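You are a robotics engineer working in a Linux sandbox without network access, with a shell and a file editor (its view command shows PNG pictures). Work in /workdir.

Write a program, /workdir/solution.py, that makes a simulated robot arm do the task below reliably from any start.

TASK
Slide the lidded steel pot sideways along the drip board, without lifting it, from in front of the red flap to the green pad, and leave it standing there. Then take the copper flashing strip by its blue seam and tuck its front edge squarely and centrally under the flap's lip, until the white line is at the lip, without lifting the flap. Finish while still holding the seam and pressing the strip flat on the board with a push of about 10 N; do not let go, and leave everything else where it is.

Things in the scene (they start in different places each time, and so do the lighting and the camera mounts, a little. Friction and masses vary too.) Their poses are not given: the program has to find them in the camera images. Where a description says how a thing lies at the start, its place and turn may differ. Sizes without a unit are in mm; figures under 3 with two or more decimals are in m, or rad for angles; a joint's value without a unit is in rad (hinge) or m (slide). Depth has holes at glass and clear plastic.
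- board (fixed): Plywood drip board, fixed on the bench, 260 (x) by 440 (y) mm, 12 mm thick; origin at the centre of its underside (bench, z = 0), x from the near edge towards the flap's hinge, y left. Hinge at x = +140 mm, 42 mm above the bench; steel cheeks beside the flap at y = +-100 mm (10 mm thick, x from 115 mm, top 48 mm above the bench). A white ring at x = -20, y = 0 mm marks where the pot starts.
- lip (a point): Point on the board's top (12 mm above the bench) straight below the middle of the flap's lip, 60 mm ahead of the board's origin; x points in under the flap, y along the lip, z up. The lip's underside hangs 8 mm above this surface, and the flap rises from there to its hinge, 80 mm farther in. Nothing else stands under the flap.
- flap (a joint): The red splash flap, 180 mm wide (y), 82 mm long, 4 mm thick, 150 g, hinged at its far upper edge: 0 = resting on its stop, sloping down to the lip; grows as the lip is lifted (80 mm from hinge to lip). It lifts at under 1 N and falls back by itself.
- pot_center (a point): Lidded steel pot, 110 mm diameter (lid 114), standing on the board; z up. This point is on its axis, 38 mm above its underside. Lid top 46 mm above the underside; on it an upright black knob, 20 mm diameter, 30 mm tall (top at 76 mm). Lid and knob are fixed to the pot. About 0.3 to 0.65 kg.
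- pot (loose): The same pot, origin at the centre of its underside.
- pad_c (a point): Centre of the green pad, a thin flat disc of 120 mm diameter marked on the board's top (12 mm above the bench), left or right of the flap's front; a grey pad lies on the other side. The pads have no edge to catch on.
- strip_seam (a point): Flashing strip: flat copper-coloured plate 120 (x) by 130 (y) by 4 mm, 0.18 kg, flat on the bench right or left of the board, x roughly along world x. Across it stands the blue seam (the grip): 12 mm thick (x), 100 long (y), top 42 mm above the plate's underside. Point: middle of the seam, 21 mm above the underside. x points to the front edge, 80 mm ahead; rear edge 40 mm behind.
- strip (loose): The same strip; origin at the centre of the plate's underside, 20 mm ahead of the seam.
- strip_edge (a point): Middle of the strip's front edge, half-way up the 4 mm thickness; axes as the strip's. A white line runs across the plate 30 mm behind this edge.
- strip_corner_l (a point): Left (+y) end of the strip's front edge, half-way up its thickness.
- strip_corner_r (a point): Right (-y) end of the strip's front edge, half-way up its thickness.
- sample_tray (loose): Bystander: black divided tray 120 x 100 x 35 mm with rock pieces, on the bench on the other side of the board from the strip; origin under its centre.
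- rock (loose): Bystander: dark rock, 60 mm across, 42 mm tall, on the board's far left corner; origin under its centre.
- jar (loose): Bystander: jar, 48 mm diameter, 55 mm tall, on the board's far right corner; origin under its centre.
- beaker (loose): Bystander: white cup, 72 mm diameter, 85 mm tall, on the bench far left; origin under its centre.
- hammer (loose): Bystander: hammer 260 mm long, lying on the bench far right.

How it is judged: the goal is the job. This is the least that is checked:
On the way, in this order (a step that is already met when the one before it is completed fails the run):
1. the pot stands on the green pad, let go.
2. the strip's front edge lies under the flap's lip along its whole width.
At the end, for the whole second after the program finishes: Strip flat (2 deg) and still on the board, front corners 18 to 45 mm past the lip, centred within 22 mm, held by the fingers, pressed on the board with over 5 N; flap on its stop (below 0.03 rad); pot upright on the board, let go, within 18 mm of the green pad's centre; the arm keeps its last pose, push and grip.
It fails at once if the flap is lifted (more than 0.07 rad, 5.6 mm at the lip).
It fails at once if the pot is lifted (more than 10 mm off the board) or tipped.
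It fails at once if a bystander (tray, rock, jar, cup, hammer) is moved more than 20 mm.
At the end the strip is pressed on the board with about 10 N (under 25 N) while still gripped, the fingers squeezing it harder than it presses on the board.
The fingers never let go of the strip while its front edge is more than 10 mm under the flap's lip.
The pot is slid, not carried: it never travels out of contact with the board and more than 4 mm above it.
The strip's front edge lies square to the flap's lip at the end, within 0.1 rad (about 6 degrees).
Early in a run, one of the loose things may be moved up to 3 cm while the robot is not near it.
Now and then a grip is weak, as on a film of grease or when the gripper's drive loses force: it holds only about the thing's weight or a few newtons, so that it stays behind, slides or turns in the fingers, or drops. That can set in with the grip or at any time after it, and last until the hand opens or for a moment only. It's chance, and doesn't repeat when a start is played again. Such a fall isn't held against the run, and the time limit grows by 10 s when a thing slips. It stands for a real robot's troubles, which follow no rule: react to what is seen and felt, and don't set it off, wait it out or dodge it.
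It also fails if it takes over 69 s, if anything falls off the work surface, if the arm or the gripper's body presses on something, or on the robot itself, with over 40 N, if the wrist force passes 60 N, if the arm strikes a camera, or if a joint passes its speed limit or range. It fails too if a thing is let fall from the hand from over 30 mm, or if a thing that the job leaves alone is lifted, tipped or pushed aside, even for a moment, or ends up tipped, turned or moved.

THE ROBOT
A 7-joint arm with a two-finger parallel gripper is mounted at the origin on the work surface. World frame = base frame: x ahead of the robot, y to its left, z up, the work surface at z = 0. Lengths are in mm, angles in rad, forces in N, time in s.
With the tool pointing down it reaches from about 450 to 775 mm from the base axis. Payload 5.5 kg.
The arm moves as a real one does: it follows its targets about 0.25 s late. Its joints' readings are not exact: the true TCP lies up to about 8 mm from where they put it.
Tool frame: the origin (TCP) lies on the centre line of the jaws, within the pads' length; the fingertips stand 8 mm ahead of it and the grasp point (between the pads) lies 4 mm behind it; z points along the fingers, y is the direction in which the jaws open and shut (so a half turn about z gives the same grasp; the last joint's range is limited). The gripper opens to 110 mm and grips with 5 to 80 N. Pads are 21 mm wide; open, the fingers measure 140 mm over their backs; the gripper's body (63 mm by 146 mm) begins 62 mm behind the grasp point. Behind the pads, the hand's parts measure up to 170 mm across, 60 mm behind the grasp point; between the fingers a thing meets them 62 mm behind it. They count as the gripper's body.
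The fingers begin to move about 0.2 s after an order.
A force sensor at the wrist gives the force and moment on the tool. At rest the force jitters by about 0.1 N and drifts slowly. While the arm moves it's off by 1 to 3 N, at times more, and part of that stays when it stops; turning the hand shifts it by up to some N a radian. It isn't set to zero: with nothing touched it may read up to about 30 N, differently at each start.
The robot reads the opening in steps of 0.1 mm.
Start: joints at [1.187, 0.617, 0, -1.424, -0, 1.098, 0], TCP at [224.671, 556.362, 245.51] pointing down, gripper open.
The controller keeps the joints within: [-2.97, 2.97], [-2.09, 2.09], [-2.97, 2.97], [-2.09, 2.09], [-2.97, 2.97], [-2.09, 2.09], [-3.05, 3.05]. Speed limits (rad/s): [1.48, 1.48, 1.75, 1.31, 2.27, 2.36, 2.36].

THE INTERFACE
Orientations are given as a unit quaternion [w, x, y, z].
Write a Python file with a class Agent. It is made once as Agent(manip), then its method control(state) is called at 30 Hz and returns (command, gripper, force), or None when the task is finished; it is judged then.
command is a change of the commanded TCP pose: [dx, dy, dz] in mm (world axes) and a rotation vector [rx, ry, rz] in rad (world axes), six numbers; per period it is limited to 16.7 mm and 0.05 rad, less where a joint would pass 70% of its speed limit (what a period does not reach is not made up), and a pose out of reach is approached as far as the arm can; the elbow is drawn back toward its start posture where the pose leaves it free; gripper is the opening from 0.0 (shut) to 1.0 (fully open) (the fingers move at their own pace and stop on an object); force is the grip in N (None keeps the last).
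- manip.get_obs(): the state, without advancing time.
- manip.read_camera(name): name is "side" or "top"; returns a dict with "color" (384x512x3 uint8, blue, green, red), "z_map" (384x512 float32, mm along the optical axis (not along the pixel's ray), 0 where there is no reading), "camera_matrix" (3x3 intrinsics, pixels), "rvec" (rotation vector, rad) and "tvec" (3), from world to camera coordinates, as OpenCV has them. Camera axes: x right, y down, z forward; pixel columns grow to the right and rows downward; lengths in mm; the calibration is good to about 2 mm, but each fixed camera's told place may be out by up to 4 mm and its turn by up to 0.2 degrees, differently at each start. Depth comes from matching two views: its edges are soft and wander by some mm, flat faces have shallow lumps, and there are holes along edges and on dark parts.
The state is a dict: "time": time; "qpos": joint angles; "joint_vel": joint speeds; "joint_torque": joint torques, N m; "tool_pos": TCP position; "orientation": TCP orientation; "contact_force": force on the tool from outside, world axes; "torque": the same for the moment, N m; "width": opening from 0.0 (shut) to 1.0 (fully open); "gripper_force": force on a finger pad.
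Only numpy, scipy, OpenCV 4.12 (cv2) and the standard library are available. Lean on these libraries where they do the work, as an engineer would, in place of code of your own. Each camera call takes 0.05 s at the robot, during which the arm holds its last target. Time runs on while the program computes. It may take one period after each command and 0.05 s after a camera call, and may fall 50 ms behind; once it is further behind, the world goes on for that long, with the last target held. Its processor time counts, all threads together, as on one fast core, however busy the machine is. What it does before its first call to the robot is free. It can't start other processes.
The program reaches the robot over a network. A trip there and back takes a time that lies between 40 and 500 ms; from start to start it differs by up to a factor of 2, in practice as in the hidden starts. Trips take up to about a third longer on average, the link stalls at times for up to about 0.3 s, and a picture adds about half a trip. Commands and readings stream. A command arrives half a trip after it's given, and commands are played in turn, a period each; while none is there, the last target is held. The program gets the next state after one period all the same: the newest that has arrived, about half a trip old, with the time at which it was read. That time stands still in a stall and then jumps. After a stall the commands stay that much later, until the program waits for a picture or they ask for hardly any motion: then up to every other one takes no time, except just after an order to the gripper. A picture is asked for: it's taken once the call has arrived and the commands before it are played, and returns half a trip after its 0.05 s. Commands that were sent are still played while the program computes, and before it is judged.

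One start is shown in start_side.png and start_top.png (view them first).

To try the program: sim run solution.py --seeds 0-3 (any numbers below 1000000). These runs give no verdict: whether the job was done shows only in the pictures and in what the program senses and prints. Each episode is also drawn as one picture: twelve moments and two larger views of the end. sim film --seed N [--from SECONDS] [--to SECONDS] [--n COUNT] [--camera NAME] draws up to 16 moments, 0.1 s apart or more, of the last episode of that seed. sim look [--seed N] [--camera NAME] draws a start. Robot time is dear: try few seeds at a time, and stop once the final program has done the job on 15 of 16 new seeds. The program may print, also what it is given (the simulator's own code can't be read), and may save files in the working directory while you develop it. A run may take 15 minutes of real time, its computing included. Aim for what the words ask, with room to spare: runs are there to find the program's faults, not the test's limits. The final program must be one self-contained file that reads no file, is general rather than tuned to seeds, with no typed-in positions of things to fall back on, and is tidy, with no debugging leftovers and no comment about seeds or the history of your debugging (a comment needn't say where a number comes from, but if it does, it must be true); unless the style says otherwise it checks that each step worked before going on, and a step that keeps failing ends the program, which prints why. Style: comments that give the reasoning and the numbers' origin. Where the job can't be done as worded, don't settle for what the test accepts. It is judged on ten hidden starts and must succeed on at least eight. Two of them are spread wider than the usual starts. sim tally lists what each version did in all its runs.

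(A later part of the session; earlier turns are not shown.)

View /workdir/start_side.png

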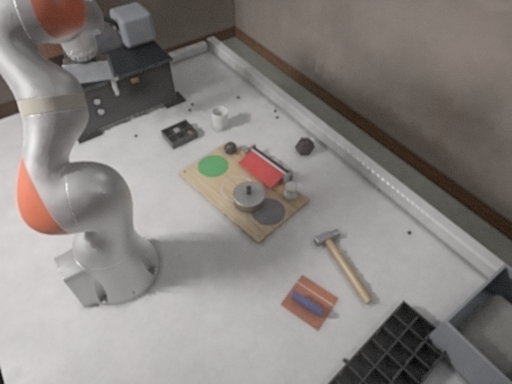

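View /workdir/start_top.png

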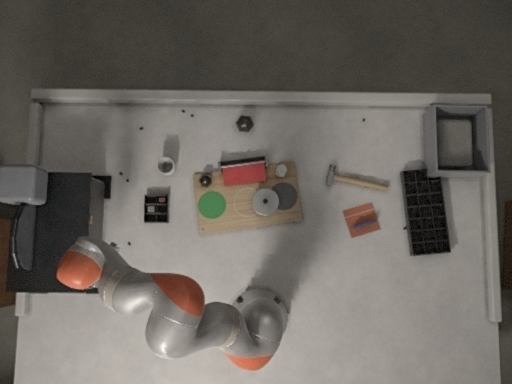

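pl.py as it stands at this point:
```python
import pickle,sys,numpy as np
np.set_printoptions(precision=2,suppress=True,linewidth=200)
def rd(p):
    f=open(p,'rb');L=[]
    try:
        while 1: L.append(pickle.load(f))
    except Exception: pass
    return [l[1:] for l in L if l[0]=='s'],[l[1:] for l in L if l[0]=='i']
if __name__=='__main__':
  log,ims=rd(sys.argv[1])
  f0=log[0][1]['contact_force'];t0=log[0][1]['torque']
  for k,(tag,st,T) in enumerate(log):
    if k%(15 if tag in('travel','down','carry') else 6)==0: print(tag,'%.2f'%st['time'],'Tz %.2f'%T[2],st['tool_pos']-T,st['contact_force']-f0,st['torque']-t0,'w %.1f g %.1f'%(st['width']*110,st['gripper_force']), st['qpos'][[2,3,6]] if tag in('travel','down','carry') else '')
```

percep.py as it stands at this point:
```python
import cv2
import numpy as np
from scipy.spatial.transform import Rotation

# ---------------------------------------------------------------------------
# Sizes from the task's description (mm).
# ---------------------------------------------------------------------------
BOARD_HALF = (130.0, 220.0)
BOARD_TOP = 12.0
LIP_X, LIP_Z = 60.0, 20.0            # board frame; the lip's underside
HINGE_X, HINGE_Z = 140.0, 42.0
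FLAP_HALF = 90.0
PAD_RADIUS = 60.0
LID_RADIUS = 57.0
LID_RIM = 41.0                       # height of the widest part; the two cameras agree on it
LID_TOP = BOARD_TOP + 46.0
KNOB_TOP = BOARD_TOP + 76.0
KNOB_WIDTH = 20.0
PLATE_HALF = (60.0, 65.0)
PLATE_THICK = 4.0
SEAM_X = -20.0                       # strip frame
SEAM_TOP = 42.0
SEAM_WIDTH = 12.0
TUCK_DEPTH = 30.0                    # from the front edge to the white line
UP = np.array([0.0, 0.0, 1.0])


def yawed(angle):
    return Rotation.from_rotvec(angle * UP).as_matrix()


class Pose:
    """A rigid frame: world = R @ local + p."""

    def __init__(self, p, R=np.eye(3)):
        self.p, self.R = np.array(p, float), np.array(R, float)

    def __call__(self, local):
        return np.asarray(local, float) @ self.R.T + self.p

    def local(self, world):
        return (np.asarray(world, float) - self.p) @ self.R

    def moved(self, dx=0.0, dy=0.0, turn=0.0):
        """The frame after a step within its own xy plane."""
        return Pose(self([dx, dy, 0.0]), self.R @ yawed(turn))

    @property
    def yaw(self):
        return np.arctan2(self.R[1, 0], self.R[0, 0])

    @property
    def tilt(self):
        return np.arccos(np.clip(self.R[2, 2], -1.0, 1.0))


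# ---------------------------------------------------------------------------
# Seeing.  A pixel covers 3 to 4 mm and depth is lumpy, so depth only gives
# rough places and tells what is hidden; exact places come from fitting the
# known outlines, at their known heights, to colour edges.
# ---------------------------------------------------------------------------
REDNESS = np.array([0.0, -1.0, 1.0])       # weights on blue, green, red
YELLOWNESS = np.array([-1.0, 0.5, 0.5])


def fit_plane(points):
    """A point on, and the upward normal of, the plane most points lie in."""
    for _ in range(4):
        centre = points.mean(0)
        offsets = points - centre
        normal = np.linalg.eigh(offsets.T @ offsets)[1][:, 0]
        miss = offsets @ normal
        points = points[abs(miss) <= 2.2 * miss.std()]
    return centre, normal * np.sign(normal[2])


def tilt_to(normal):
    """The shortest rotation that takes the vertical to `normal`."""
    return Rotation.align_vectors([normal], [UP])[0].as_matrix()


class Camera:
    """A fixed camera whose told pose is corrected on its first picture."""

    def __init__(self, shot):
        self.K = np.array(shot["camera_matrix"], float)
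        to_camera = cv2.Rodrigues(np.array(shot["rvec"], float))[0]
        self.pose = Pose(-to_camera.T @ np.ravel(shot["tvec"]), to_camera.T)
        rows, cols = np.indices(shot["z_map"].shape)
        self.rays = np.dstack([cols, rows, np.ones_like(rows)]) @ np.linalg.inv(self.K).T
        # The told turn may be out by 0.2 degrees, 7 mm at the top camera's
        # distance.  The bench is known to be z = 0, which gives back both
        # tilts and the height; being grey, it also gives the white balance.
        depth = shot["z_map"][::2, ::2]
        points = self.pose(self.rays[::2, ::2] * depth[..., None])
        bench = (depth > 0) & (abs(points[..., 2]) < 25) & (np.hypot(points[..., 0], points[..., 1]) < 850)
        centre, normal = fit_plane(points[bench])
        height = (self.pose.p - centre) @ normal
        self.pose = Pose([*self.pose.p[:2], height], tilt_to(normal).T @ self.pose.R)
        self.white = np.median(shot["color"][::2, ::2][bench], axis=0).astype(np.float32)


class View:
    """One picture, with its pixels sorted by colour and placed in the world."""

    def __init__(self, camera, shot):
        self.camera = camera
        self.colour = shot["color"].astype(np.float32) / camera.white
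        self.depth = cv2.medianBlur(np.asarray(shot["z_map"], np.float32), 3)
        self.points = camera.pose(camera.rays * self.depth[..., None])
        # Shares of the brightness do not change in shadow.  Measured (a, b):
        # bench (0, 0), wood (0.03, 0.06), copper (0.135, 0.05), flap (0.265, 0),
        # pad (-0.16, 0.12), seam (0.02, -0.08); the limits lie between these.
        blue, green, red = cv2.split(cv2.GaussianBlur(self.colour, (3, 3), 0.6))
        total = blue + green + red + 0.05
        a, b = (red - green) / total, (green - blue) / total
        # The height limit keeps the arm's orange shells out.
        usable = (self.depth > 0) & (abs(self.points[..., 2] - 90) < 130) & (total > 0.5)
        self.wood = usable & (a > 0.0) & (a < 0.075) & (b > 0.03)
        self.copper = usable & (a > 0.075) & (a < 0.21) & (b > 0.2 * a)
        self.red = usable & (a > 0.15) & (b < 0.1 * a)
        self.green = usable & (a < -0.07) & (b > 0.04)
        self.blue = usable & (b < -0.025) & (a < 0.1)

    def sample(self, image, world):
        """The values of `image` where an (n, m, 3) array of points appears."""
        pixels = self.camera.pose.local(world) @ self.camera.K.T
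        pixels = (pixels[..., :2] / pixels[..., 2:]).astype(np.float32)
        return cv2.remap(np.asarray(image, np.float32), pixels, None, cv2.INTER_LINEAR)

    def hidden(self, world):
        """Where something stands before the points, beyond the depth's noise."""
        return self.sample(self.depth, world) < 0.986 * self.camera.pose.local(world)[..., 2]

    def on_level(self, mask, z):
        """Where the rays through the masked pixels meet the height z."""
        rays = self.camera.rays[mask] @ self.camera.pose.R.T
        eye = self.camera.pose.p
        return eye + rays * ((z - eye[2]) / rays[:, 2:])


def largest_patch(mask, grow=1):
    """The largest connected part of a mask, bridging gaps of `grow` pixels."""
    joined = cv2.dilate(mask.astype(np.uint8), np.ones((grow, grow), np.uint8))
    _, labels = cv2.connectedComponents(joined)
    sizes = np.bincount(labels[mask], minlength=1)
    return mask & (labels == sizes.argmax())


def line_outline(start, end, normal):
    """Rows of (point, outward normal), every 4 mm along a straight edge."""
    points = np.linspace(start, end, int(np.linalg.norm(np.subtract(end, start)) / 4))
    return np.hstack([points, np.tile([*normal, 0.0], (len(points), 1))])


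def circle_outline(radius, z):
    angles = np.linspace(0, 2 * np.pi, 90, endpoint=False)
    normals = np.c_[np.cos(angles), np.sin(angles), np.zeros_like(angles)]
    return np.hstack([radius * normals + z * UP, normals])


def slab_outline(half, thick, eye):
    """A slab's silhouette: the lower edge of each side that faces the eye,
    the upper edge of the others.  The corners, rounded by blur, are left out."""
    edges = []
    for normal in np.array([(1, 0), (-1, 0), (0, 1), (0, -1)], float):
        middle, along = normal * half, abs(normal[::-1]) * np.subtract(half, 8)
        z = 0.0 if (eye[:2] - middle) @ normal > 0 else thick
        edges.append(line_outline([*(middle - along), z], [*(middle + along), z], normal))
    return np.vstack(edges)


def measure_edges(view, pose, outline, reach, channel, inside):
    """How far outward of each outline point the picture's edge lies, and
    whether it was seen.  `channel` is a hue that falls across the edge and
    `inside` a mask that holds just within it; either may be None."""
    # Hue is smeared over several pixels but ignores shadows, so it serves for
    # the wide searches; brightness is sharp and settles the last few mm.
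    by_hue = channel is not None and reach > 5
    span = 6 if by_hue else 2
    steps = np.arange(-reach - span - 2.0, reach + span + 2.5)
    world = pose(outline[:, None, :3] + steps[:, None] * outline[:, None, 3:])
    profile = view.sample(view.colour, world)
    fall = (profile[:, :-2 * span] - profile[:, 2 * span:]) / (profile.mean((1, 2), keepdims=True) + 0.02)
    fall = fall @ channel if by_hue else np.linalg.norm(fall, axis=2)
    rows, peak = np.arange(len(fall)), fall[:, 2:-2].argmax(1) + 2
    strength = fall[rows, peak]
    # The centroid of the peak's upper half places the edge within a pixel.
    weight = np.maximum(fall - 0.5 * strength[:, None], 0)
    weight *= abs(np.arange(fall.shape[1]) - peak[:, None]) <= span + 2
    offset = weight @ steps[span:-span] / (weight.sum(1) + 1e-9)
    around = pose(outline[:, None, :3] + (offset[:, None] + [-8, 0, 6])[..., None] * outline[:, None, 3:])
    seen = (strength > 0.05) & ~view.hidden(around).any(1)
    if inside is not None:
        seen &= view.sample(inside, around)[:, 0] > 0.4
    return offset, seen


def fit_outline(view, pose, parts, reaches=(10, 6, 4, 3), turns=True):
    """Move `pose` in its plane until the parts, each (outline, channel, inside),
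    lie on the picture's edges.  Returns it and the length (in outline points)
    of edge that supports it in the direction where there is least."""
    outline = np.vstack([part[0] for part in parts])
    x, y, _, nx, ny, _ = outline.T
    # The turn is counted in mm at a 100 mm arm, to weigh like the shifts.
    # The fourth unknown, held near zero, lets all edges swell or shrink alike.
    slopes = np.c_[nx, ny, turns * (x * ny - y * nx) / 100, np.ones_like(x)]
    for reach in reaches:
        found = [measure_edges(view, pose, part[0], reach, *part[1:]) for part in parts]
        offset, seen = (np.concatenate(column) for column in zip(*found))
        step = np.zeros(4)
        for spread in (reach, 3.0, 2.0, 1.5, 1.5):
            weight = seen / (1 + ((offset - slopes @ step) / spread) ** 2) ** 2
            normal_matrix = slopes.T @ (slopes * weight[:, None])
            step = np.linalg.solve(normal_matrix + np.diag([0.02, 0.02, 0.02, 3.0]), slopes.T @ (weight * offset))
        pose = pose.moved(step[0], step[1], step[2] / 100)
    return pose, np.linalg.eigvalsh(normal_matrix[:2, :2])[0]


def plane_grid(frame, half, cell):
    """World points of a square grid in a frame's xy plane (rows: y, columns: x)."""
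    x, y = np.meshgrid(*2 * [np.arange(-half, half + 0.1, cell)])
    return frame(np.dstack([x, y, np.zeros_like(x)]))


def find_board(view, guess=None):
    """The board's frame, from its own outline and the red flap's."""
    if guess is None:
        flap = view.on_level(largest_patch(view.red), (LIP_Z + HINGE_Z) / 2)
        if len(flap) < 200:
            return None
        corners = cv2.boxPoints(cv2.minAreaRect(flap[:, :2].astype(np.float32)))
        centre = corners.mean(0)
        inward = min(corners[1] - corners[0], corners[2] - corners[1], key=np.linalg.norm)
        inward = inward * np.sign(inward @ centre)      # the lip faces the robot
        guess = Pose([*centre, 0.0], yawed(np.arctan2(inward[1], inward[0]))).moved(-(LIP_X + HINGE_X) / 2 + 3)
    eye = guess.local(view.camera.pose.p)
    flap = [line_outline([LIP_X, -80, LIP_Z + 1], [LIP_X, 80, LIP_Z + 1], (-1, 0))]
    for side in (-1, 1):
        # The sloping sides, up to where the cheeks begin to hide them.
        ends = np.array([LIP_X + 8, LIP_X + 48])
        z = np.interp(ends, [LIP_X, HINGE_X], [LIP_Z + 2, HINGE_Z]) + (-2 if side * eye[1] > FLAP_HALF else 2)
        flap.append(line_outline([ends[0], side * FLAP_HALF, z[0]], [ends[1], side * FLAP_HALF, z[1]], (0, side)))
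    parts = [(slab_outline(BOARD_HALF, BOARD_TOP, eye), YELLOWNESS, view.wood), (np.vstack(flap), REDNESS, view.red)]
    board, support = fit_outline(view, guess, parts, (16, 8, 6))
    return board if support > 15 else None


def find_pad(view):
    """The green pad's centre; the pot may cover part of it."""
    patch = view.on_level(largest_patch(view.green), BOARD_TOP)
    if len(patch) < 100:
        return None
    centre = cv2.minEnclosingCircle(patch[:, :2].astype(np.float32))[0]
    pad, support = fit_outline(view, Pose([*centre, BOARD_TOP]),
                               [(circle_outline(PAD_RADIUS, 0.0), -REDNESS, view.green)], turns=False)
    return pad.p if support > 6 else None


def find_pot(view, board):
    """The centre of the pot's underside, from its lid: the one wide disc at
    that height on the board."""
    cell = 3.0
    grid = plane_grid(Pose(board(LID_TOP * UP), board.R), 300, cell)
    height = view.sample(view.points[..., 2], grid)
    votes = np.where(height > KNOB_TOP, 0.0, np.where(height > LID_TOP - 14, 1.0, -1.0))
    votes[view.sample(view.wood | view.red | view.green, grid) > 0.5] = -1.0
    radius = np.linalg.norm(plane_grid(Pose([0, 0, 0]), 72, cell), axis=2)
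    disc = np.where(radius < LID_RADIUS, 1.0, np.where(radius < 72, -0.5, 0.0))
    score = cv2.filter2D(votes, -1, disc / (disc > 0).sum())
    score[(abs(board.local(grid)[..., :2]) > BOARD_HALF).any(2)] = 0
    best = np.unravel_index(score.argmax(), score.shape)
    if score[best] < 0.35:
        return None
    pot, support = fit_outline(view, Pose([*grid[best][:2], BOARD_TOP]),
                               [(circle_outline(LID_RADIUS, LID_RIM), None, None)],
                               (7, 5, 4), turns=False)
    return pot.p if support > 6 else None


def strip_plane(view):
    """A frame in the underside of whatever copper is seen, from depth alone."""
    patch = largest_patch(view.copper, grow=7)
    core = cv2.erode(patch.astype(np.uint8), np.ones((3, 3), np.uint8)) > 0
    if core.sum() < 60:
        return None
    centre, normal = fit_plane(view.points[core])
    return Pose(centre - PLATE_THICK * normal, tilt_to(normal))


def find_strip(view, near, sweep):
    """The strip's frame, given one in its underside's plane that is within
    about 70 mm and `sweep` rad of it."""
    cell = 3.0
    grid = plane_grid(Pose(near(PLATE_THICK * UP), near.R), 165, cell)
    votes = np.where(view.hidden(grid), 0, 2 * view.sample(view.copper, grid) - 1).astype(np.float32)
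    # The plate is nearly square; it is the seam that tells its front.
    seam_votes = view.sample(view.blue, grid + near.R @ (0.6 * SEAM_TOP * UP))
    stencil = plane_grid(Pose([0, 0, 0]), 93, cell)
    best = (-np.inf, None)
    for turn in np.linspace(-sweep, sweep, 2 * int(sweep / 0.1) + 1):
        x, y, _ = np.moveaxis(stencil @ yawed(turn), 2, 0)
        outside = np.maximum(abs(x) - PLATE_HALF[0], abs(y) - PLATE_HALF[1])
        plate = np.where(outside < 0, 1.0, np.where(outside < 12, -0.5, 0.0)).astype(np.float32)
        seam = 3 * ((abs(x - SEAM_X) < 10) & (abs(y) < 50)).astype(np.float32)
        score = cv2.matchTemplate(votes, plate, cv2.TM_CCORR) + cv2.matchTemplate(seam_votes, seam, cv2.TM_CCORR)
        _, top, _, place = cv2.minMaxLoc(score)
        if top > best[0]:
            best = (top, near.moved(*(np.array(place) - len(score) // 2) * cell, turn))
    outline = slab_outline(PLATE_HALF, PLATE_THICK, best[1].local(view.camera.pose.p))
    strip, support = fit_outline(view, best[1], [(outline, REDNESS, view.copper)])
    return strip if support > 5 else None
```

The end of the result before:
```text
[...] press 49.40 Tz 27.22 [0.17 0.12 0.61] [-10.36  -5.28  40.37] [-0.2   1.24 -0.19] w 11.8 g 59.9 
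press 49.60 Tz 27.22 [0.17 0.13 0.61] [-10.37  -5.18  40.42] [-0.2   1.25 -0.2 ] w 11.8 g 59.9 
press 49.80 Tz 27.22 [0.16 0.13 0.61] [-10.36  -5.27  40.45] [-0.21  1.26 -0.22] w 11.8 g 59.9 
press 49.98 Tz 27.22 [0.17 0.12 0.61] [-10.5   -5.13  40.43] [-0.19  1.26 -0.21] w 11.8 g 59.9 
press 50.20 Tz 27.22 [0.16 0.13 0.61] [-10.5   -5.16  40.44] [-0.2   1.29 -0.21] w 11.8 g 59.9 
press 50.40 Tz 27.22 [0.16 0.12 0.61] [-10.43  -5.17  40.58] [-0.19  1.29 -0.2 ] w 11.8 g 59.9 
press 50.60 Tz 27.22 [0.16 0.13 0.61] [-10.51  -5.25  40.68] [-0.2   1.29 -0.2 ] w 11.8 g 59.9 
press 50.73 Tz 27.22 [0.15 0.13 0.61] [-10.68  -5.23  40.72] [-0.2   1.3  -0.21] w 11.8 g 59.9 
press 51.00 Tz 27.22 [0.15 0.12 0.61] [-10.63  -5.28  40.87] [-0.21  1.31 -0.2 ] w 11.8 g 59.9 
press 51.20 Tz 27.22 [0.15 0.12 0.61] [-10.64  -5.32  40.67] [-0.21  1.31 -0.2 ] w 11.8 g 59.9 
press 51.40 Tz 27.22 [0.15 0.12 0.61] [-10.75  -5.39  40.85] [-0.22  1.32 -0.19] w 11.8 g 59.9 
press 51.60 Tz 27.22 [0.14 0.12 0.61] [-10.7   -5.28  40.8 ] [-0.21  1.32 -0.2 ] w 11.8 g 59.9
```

```bash
cd /workdir; cat > sh.py <<'E'
from pl import *; import cv2
log,ims=rd(sys.argv[1]); cam=sys.argv[2]; out=[]
for tag,d,st in ims:
    if cam not in d: continue
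    im=d[cam]['color'][90:340,150:400] if cam=='side' else d[cam]['color'][100:320,130:400]
    im=cv2.resize(im,None,fx=2,fy=2,interpolation=cv2.INTER_CUBIC); cv2.putText(im,'%s %.1f'%(tag,st['time']),(5,20),0,.6,(0,255,255),2); out.append(im)
while len(out)%4: out.append(out[0]*0)
cv2.imwrite('o_%s.png'%cam,np.vstack([np.hstack(out[k:k+4]) for k in range(0,len(out),4)]))
E
python3 sh.py logs/exp0.pkl side; python3 sh.py logs/exp0.pkl top
```

View /workdir/o_side.png

View /workdir/o_top.png

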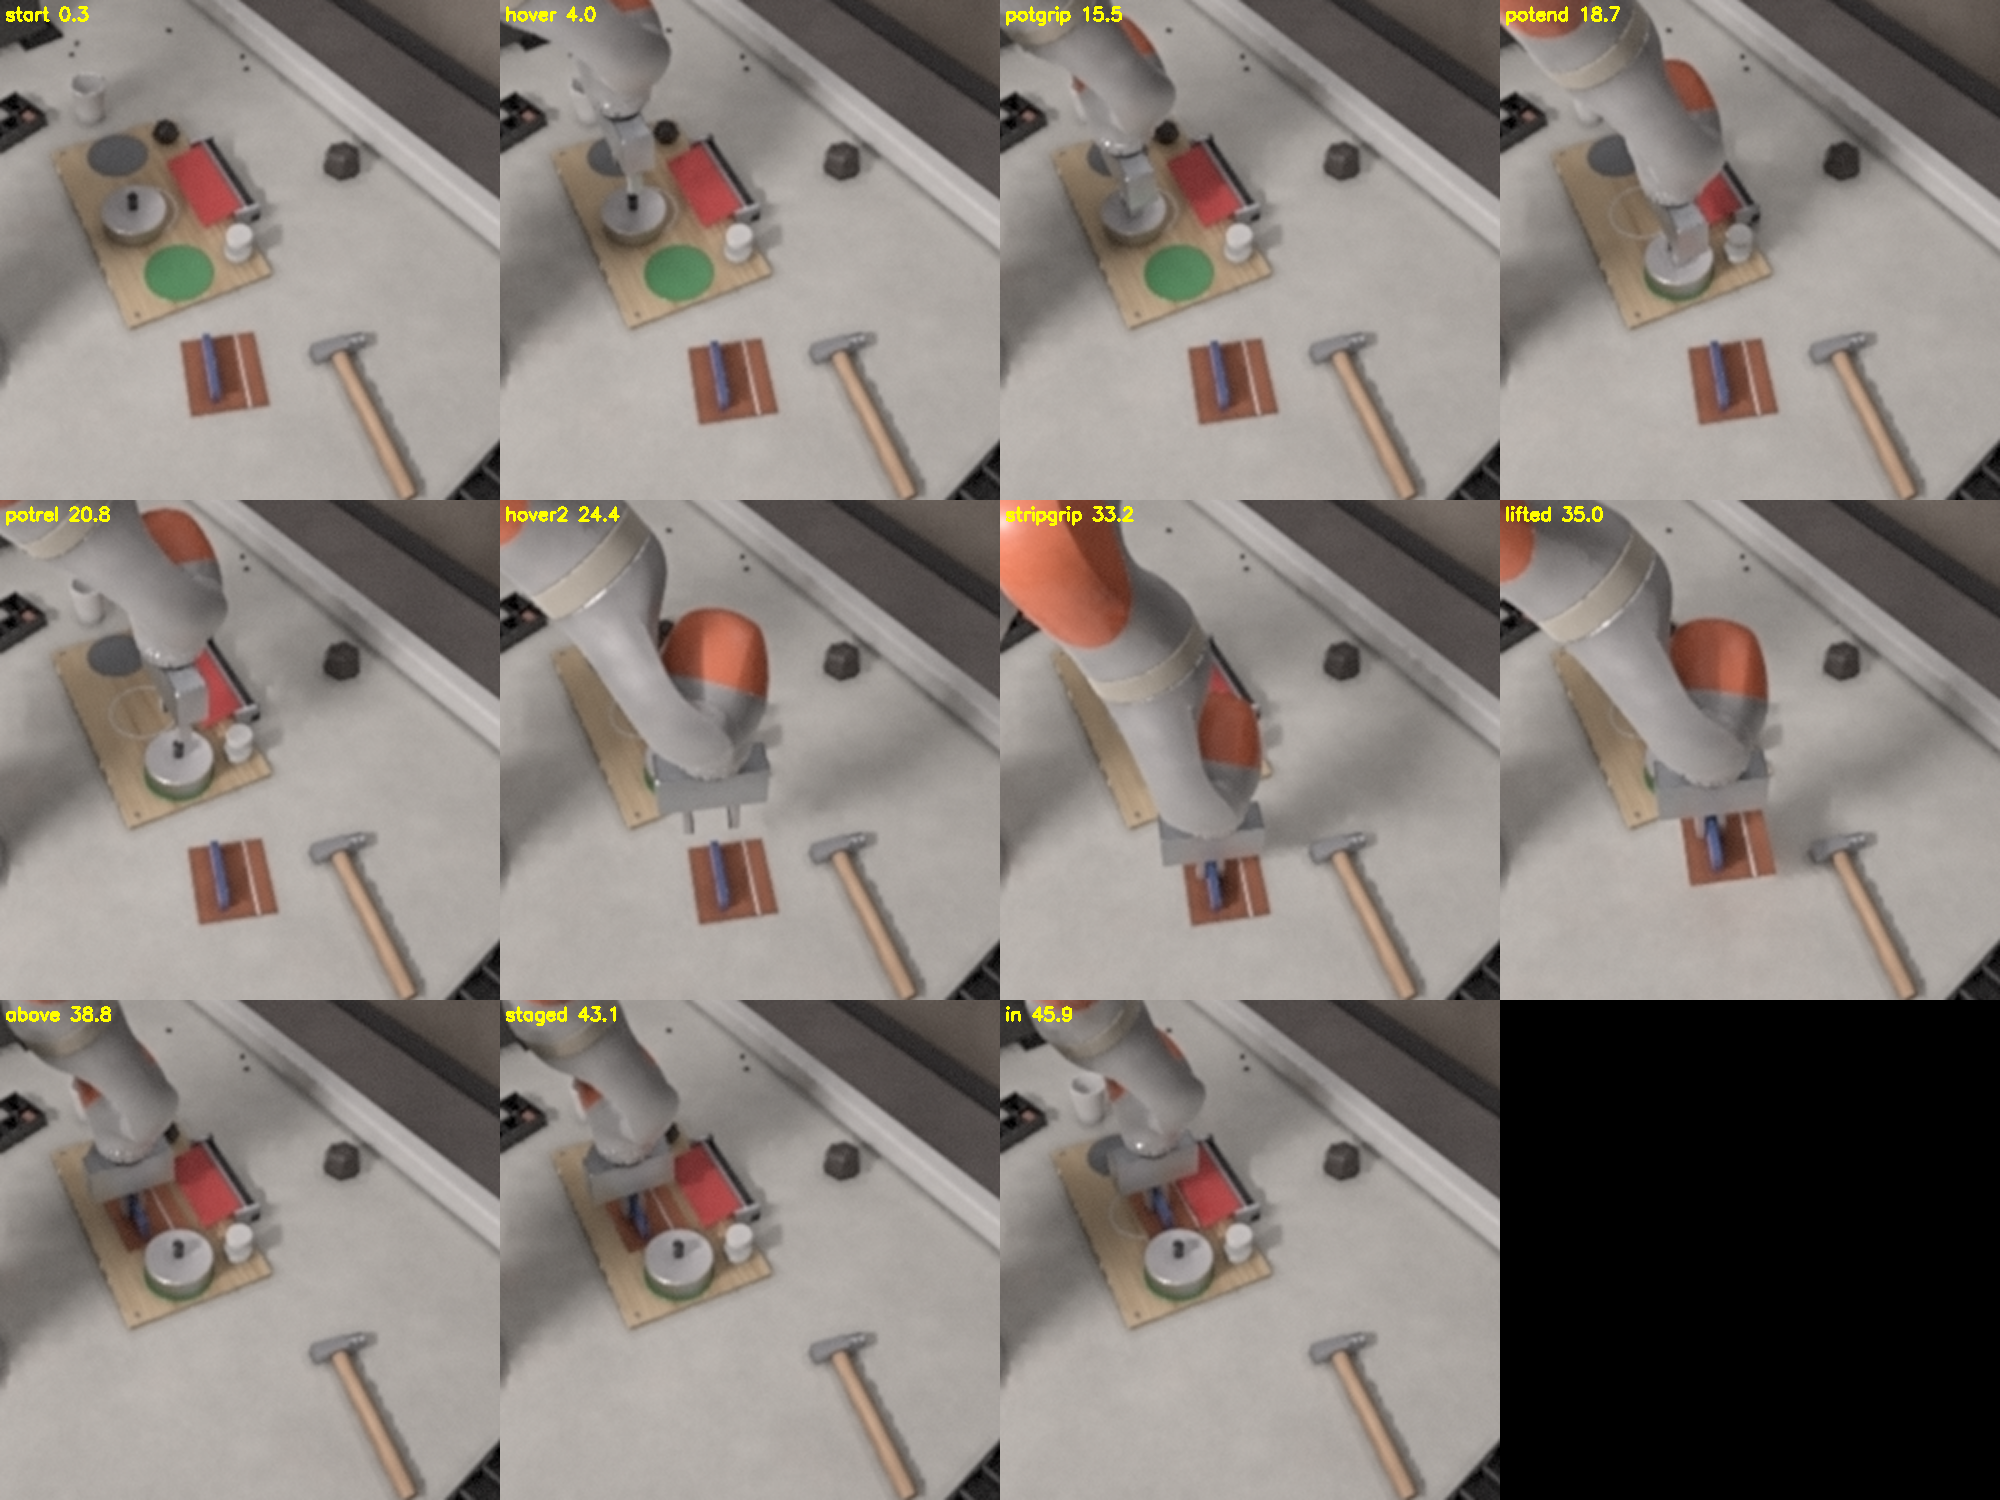

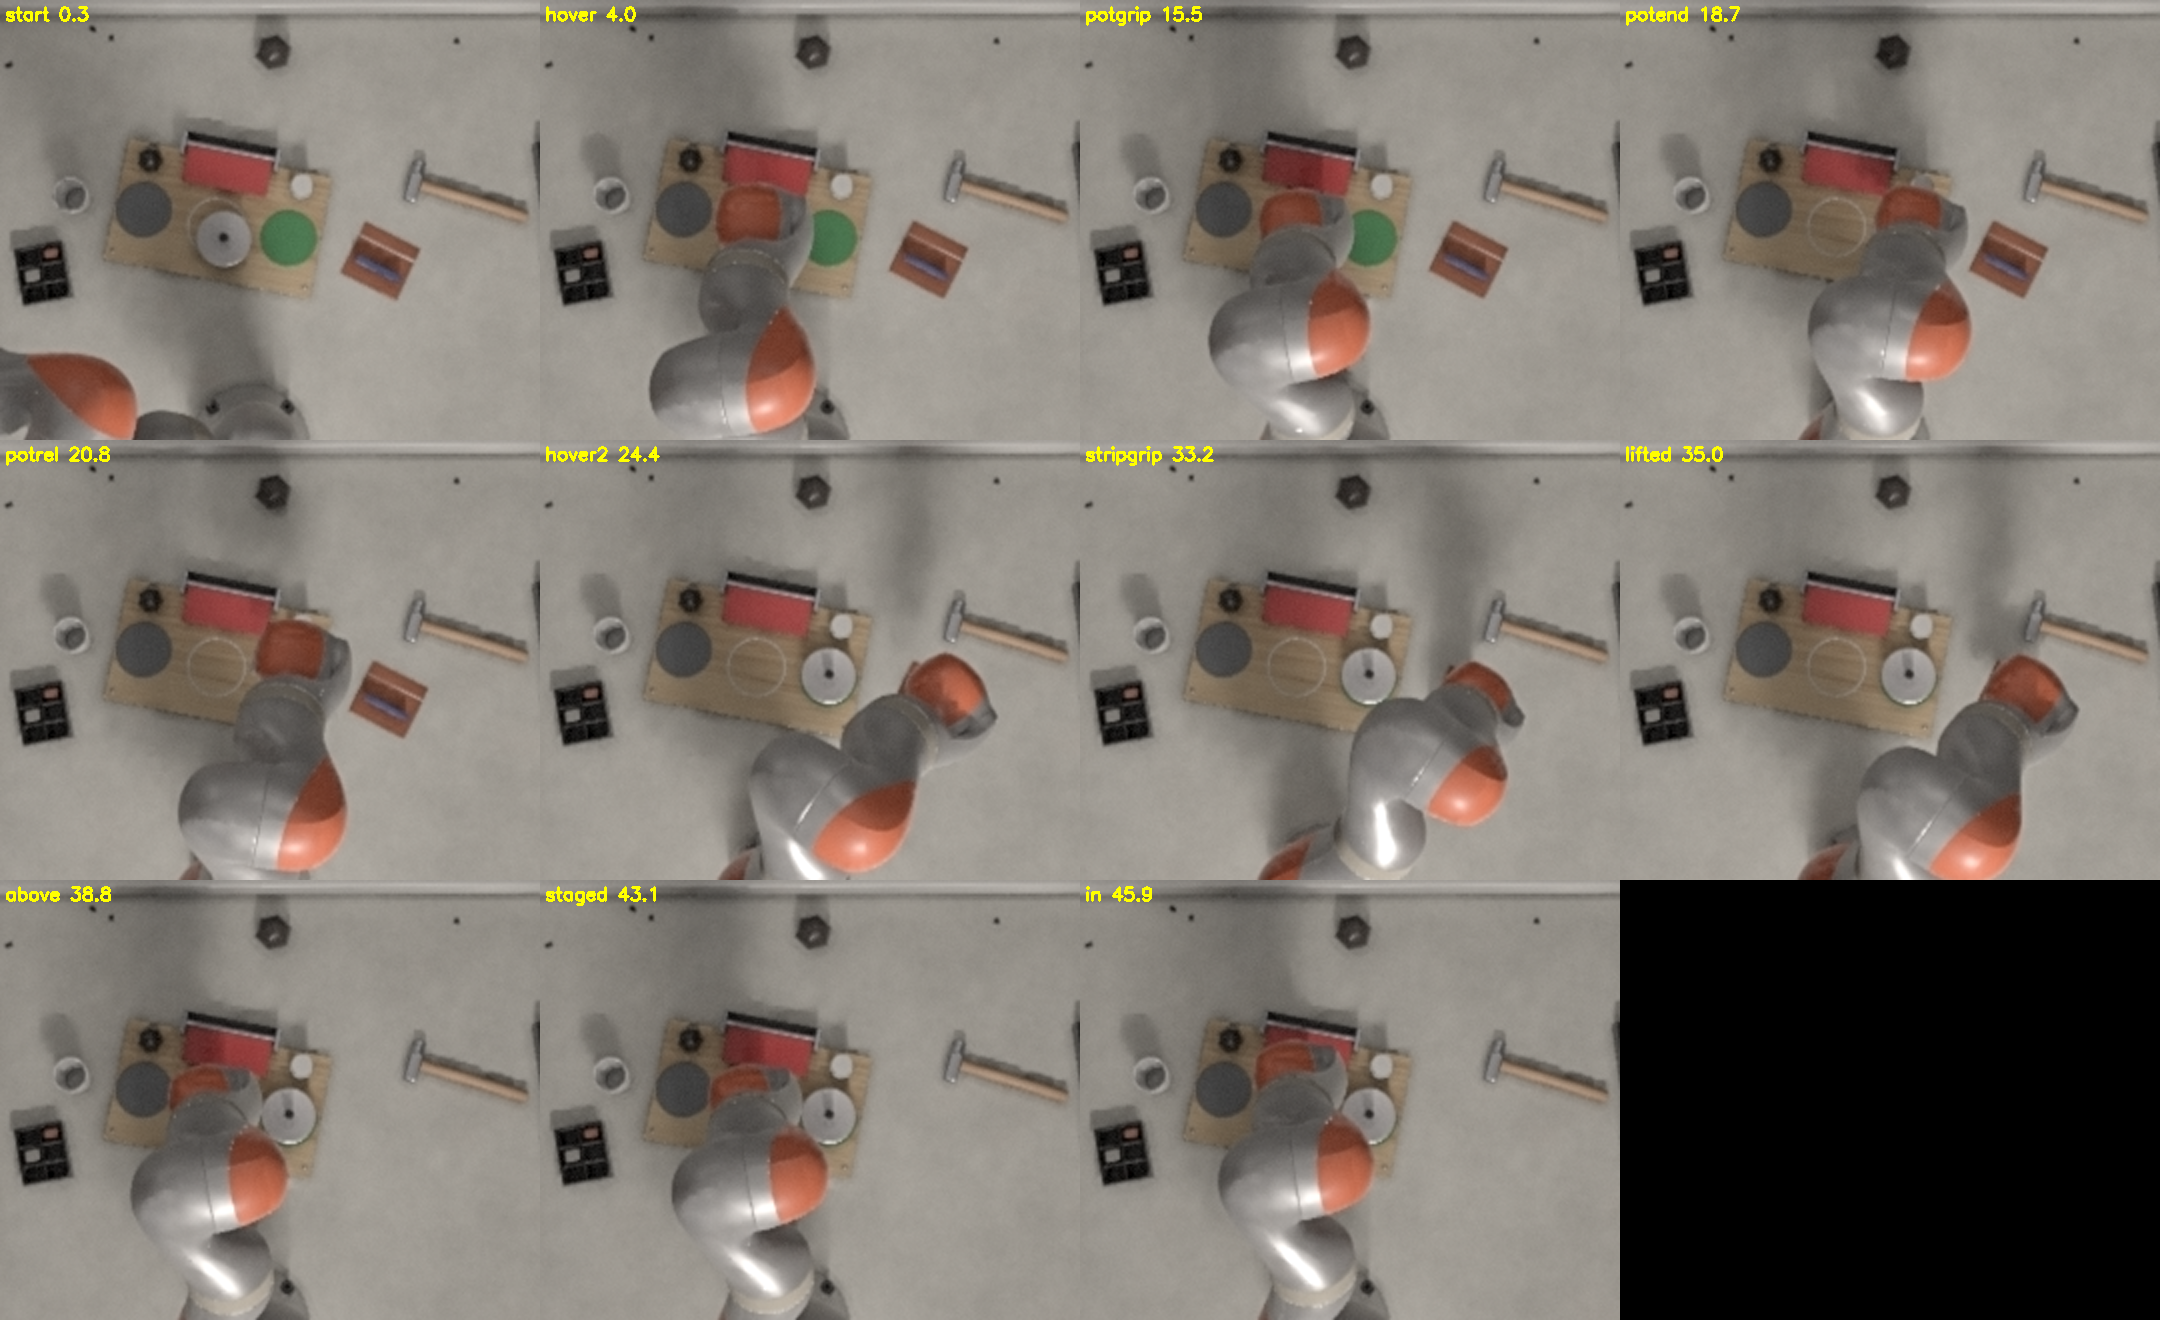

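```bash
cd /workdir; python3 - <<'E'
s=open('percep.py').read()
s=s.replace('''    def moved(self''','''    def __matmul__(self, other):
        return Pose(self(other.p), self.R @ other.R)

    def inverse(self):
        return Pose(self.local([0, 0, 0]), self.R.T)

    def shifted(self, offset):
        """The frame after a step along the world's axes."""
        return Pose(self.p + offset, self.R)

    def moved(self''')
s=s.replace('''Returns it and the length (in outline points)
    of edge that supports it in the direction where there is least."""''','''Returns it and the number of outline points
    that bear it out along its x and along its y."""''').replace("np.linalg.eigvalsh(normal_matrix[:2, :2])[0]","np.diag(normal_matrix)[:2]")
s=s.replace("if support > 15","if support.min() > 15").replace("if support > 6","if support.min() > 6")
a=s.index("def strip_plane");b=s.index("def find_strip")
s=s[:a]+'''def copper_points(view):
    """World points on the strip's plate, or None if too little of it shows."""
    # Eroding drops the soft depth at the edges, and the thin copper-like
    # fringe where the flap's red blurs into the wood.
    core = cv2.erode(view.copper.astype(np.uint8), np.ones((3, 3), np.uint8)) > 0
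    points = view.points[largest_patch(core, grow=11)]
    return points if len(points) >= 40 else None


'''+s[b:]
s=s.replace('''    strip, support = fit_outline(view, best[1], [(outline, REDNESS, view.copper)])
    return strip if support > 5 else None''','''    return fit_outline(view, best[1], [(outline, REDNESS, view.copper)])''')
s=s.replace('''    """The strip's frame, given one in its underside's plane that is within
    about 70 mm and `sweep` rad of it."""''','''    """The strip's frame and its support (see fit_outline), given a frame in
    its underside's plane that is within 70 mm and `sweep` rad of it."""''')
open('percep.py','w').write(s)
E
cat > t4.py <<'E'
from percep import *; from pl import rd
log,ims=rd('logs/exp0.pkl'); cam=Camera(ims[0][1]['side']); v=View(cam,ims[0][1]['side']); b=find_board(v); pad=find_pad(v); print(pad,b.p)
for tag,d,st in ims:
    v=View(cam,d['side']); T=Rotation.from_quat(np.roll(st['orientation'],-1)).as_matrix(); H=Pose(st['tool_pos'],np.c_[T[:,1],T[:,0],-T[:,2]])
    print(tag,'pot',find_pot(v,b),'hand',H.p)
    if tag in('stripgrip','lifted','above','staged','in'):
        pred=H@Pose([20,0,-15.8]); P=copper_points(v)
        s,sup=find_strip(v,pred,0.0)
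        print('    ',None if P is None else (len(P),np.median(pred.local(P)[:,2])-4),pred.local(s.p),np.degrees(s.yaw-pred.yaw),sup,'edge',b.local(s([60,0,0]))-[60,0,0])
E
python3 t4.py
```

```text
[422.86 -85.32  12.  ] [466.1   62.44   0.  ]
start pot [418.26  48.    12.  ] hand [224.67 556.36 245.51]
hover pot [417.82  47.6   12.  ] hand [418.17  49.36 150.  ]
potgrip pot [417.81  47.53  12.  ] hand [418.18  49.36  72.87]
potend pot [422.63 -85.6   12.  ] hand [422.78 -83.86  72.91]
potrel pot [423.76 -85.12  12.  ] hand [422.79 -83.96 152.5 ]
hover2 pot None hand [ 356.69 -268.16  150.  ]
stripgrip pot None hand [ 356.74 -268.22   15.85]
     (2455, np.float64(115.66532123986886)) [ -0.44 -14.56   0.  ] -0.09941285058244642 [41.06 22.05] edge [ -31.11 -381.56    0.07]
lifted pot None hand [ 356.65 -268.15  135.68]
     (2421, np.float64(-5.109739209584495)) [  0.71 -14.28   0.  ] -0.23580848703882148 [27.52  9.33] edge [ -30.06 -381.69  119.87]
above pot [423.46 -83.61  12.  ] hand [431.63  70.55  30.8 ]
     (2505, np.float64(99.72589839621737)) [ -3.81 -13.04  -0.  ] 1.868703427652707 [31.47  2.9 ] edge [-19.24  -9.77  14.99]
staged pot [423.37 -83.6   12.  ] hand [431.72  70.57  27.66]
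     (2468, np.float64(103.42962780442772)) [ -3.15 -15.86  -0.  ] 0.3407195565514257 [33.68  2.42] edge [-18.45 -14.16  11.87]
in pot [423.85 -83.52  12.  ] hand [475.96  62.    27.9 ]
     (2475, np.float64(101.57196167677054)) [ -3.77 -29.38  -0.  ] 3.436342912370949 [11.61  1.73] edge [ 25.88 -24.31  12.1 ]
```

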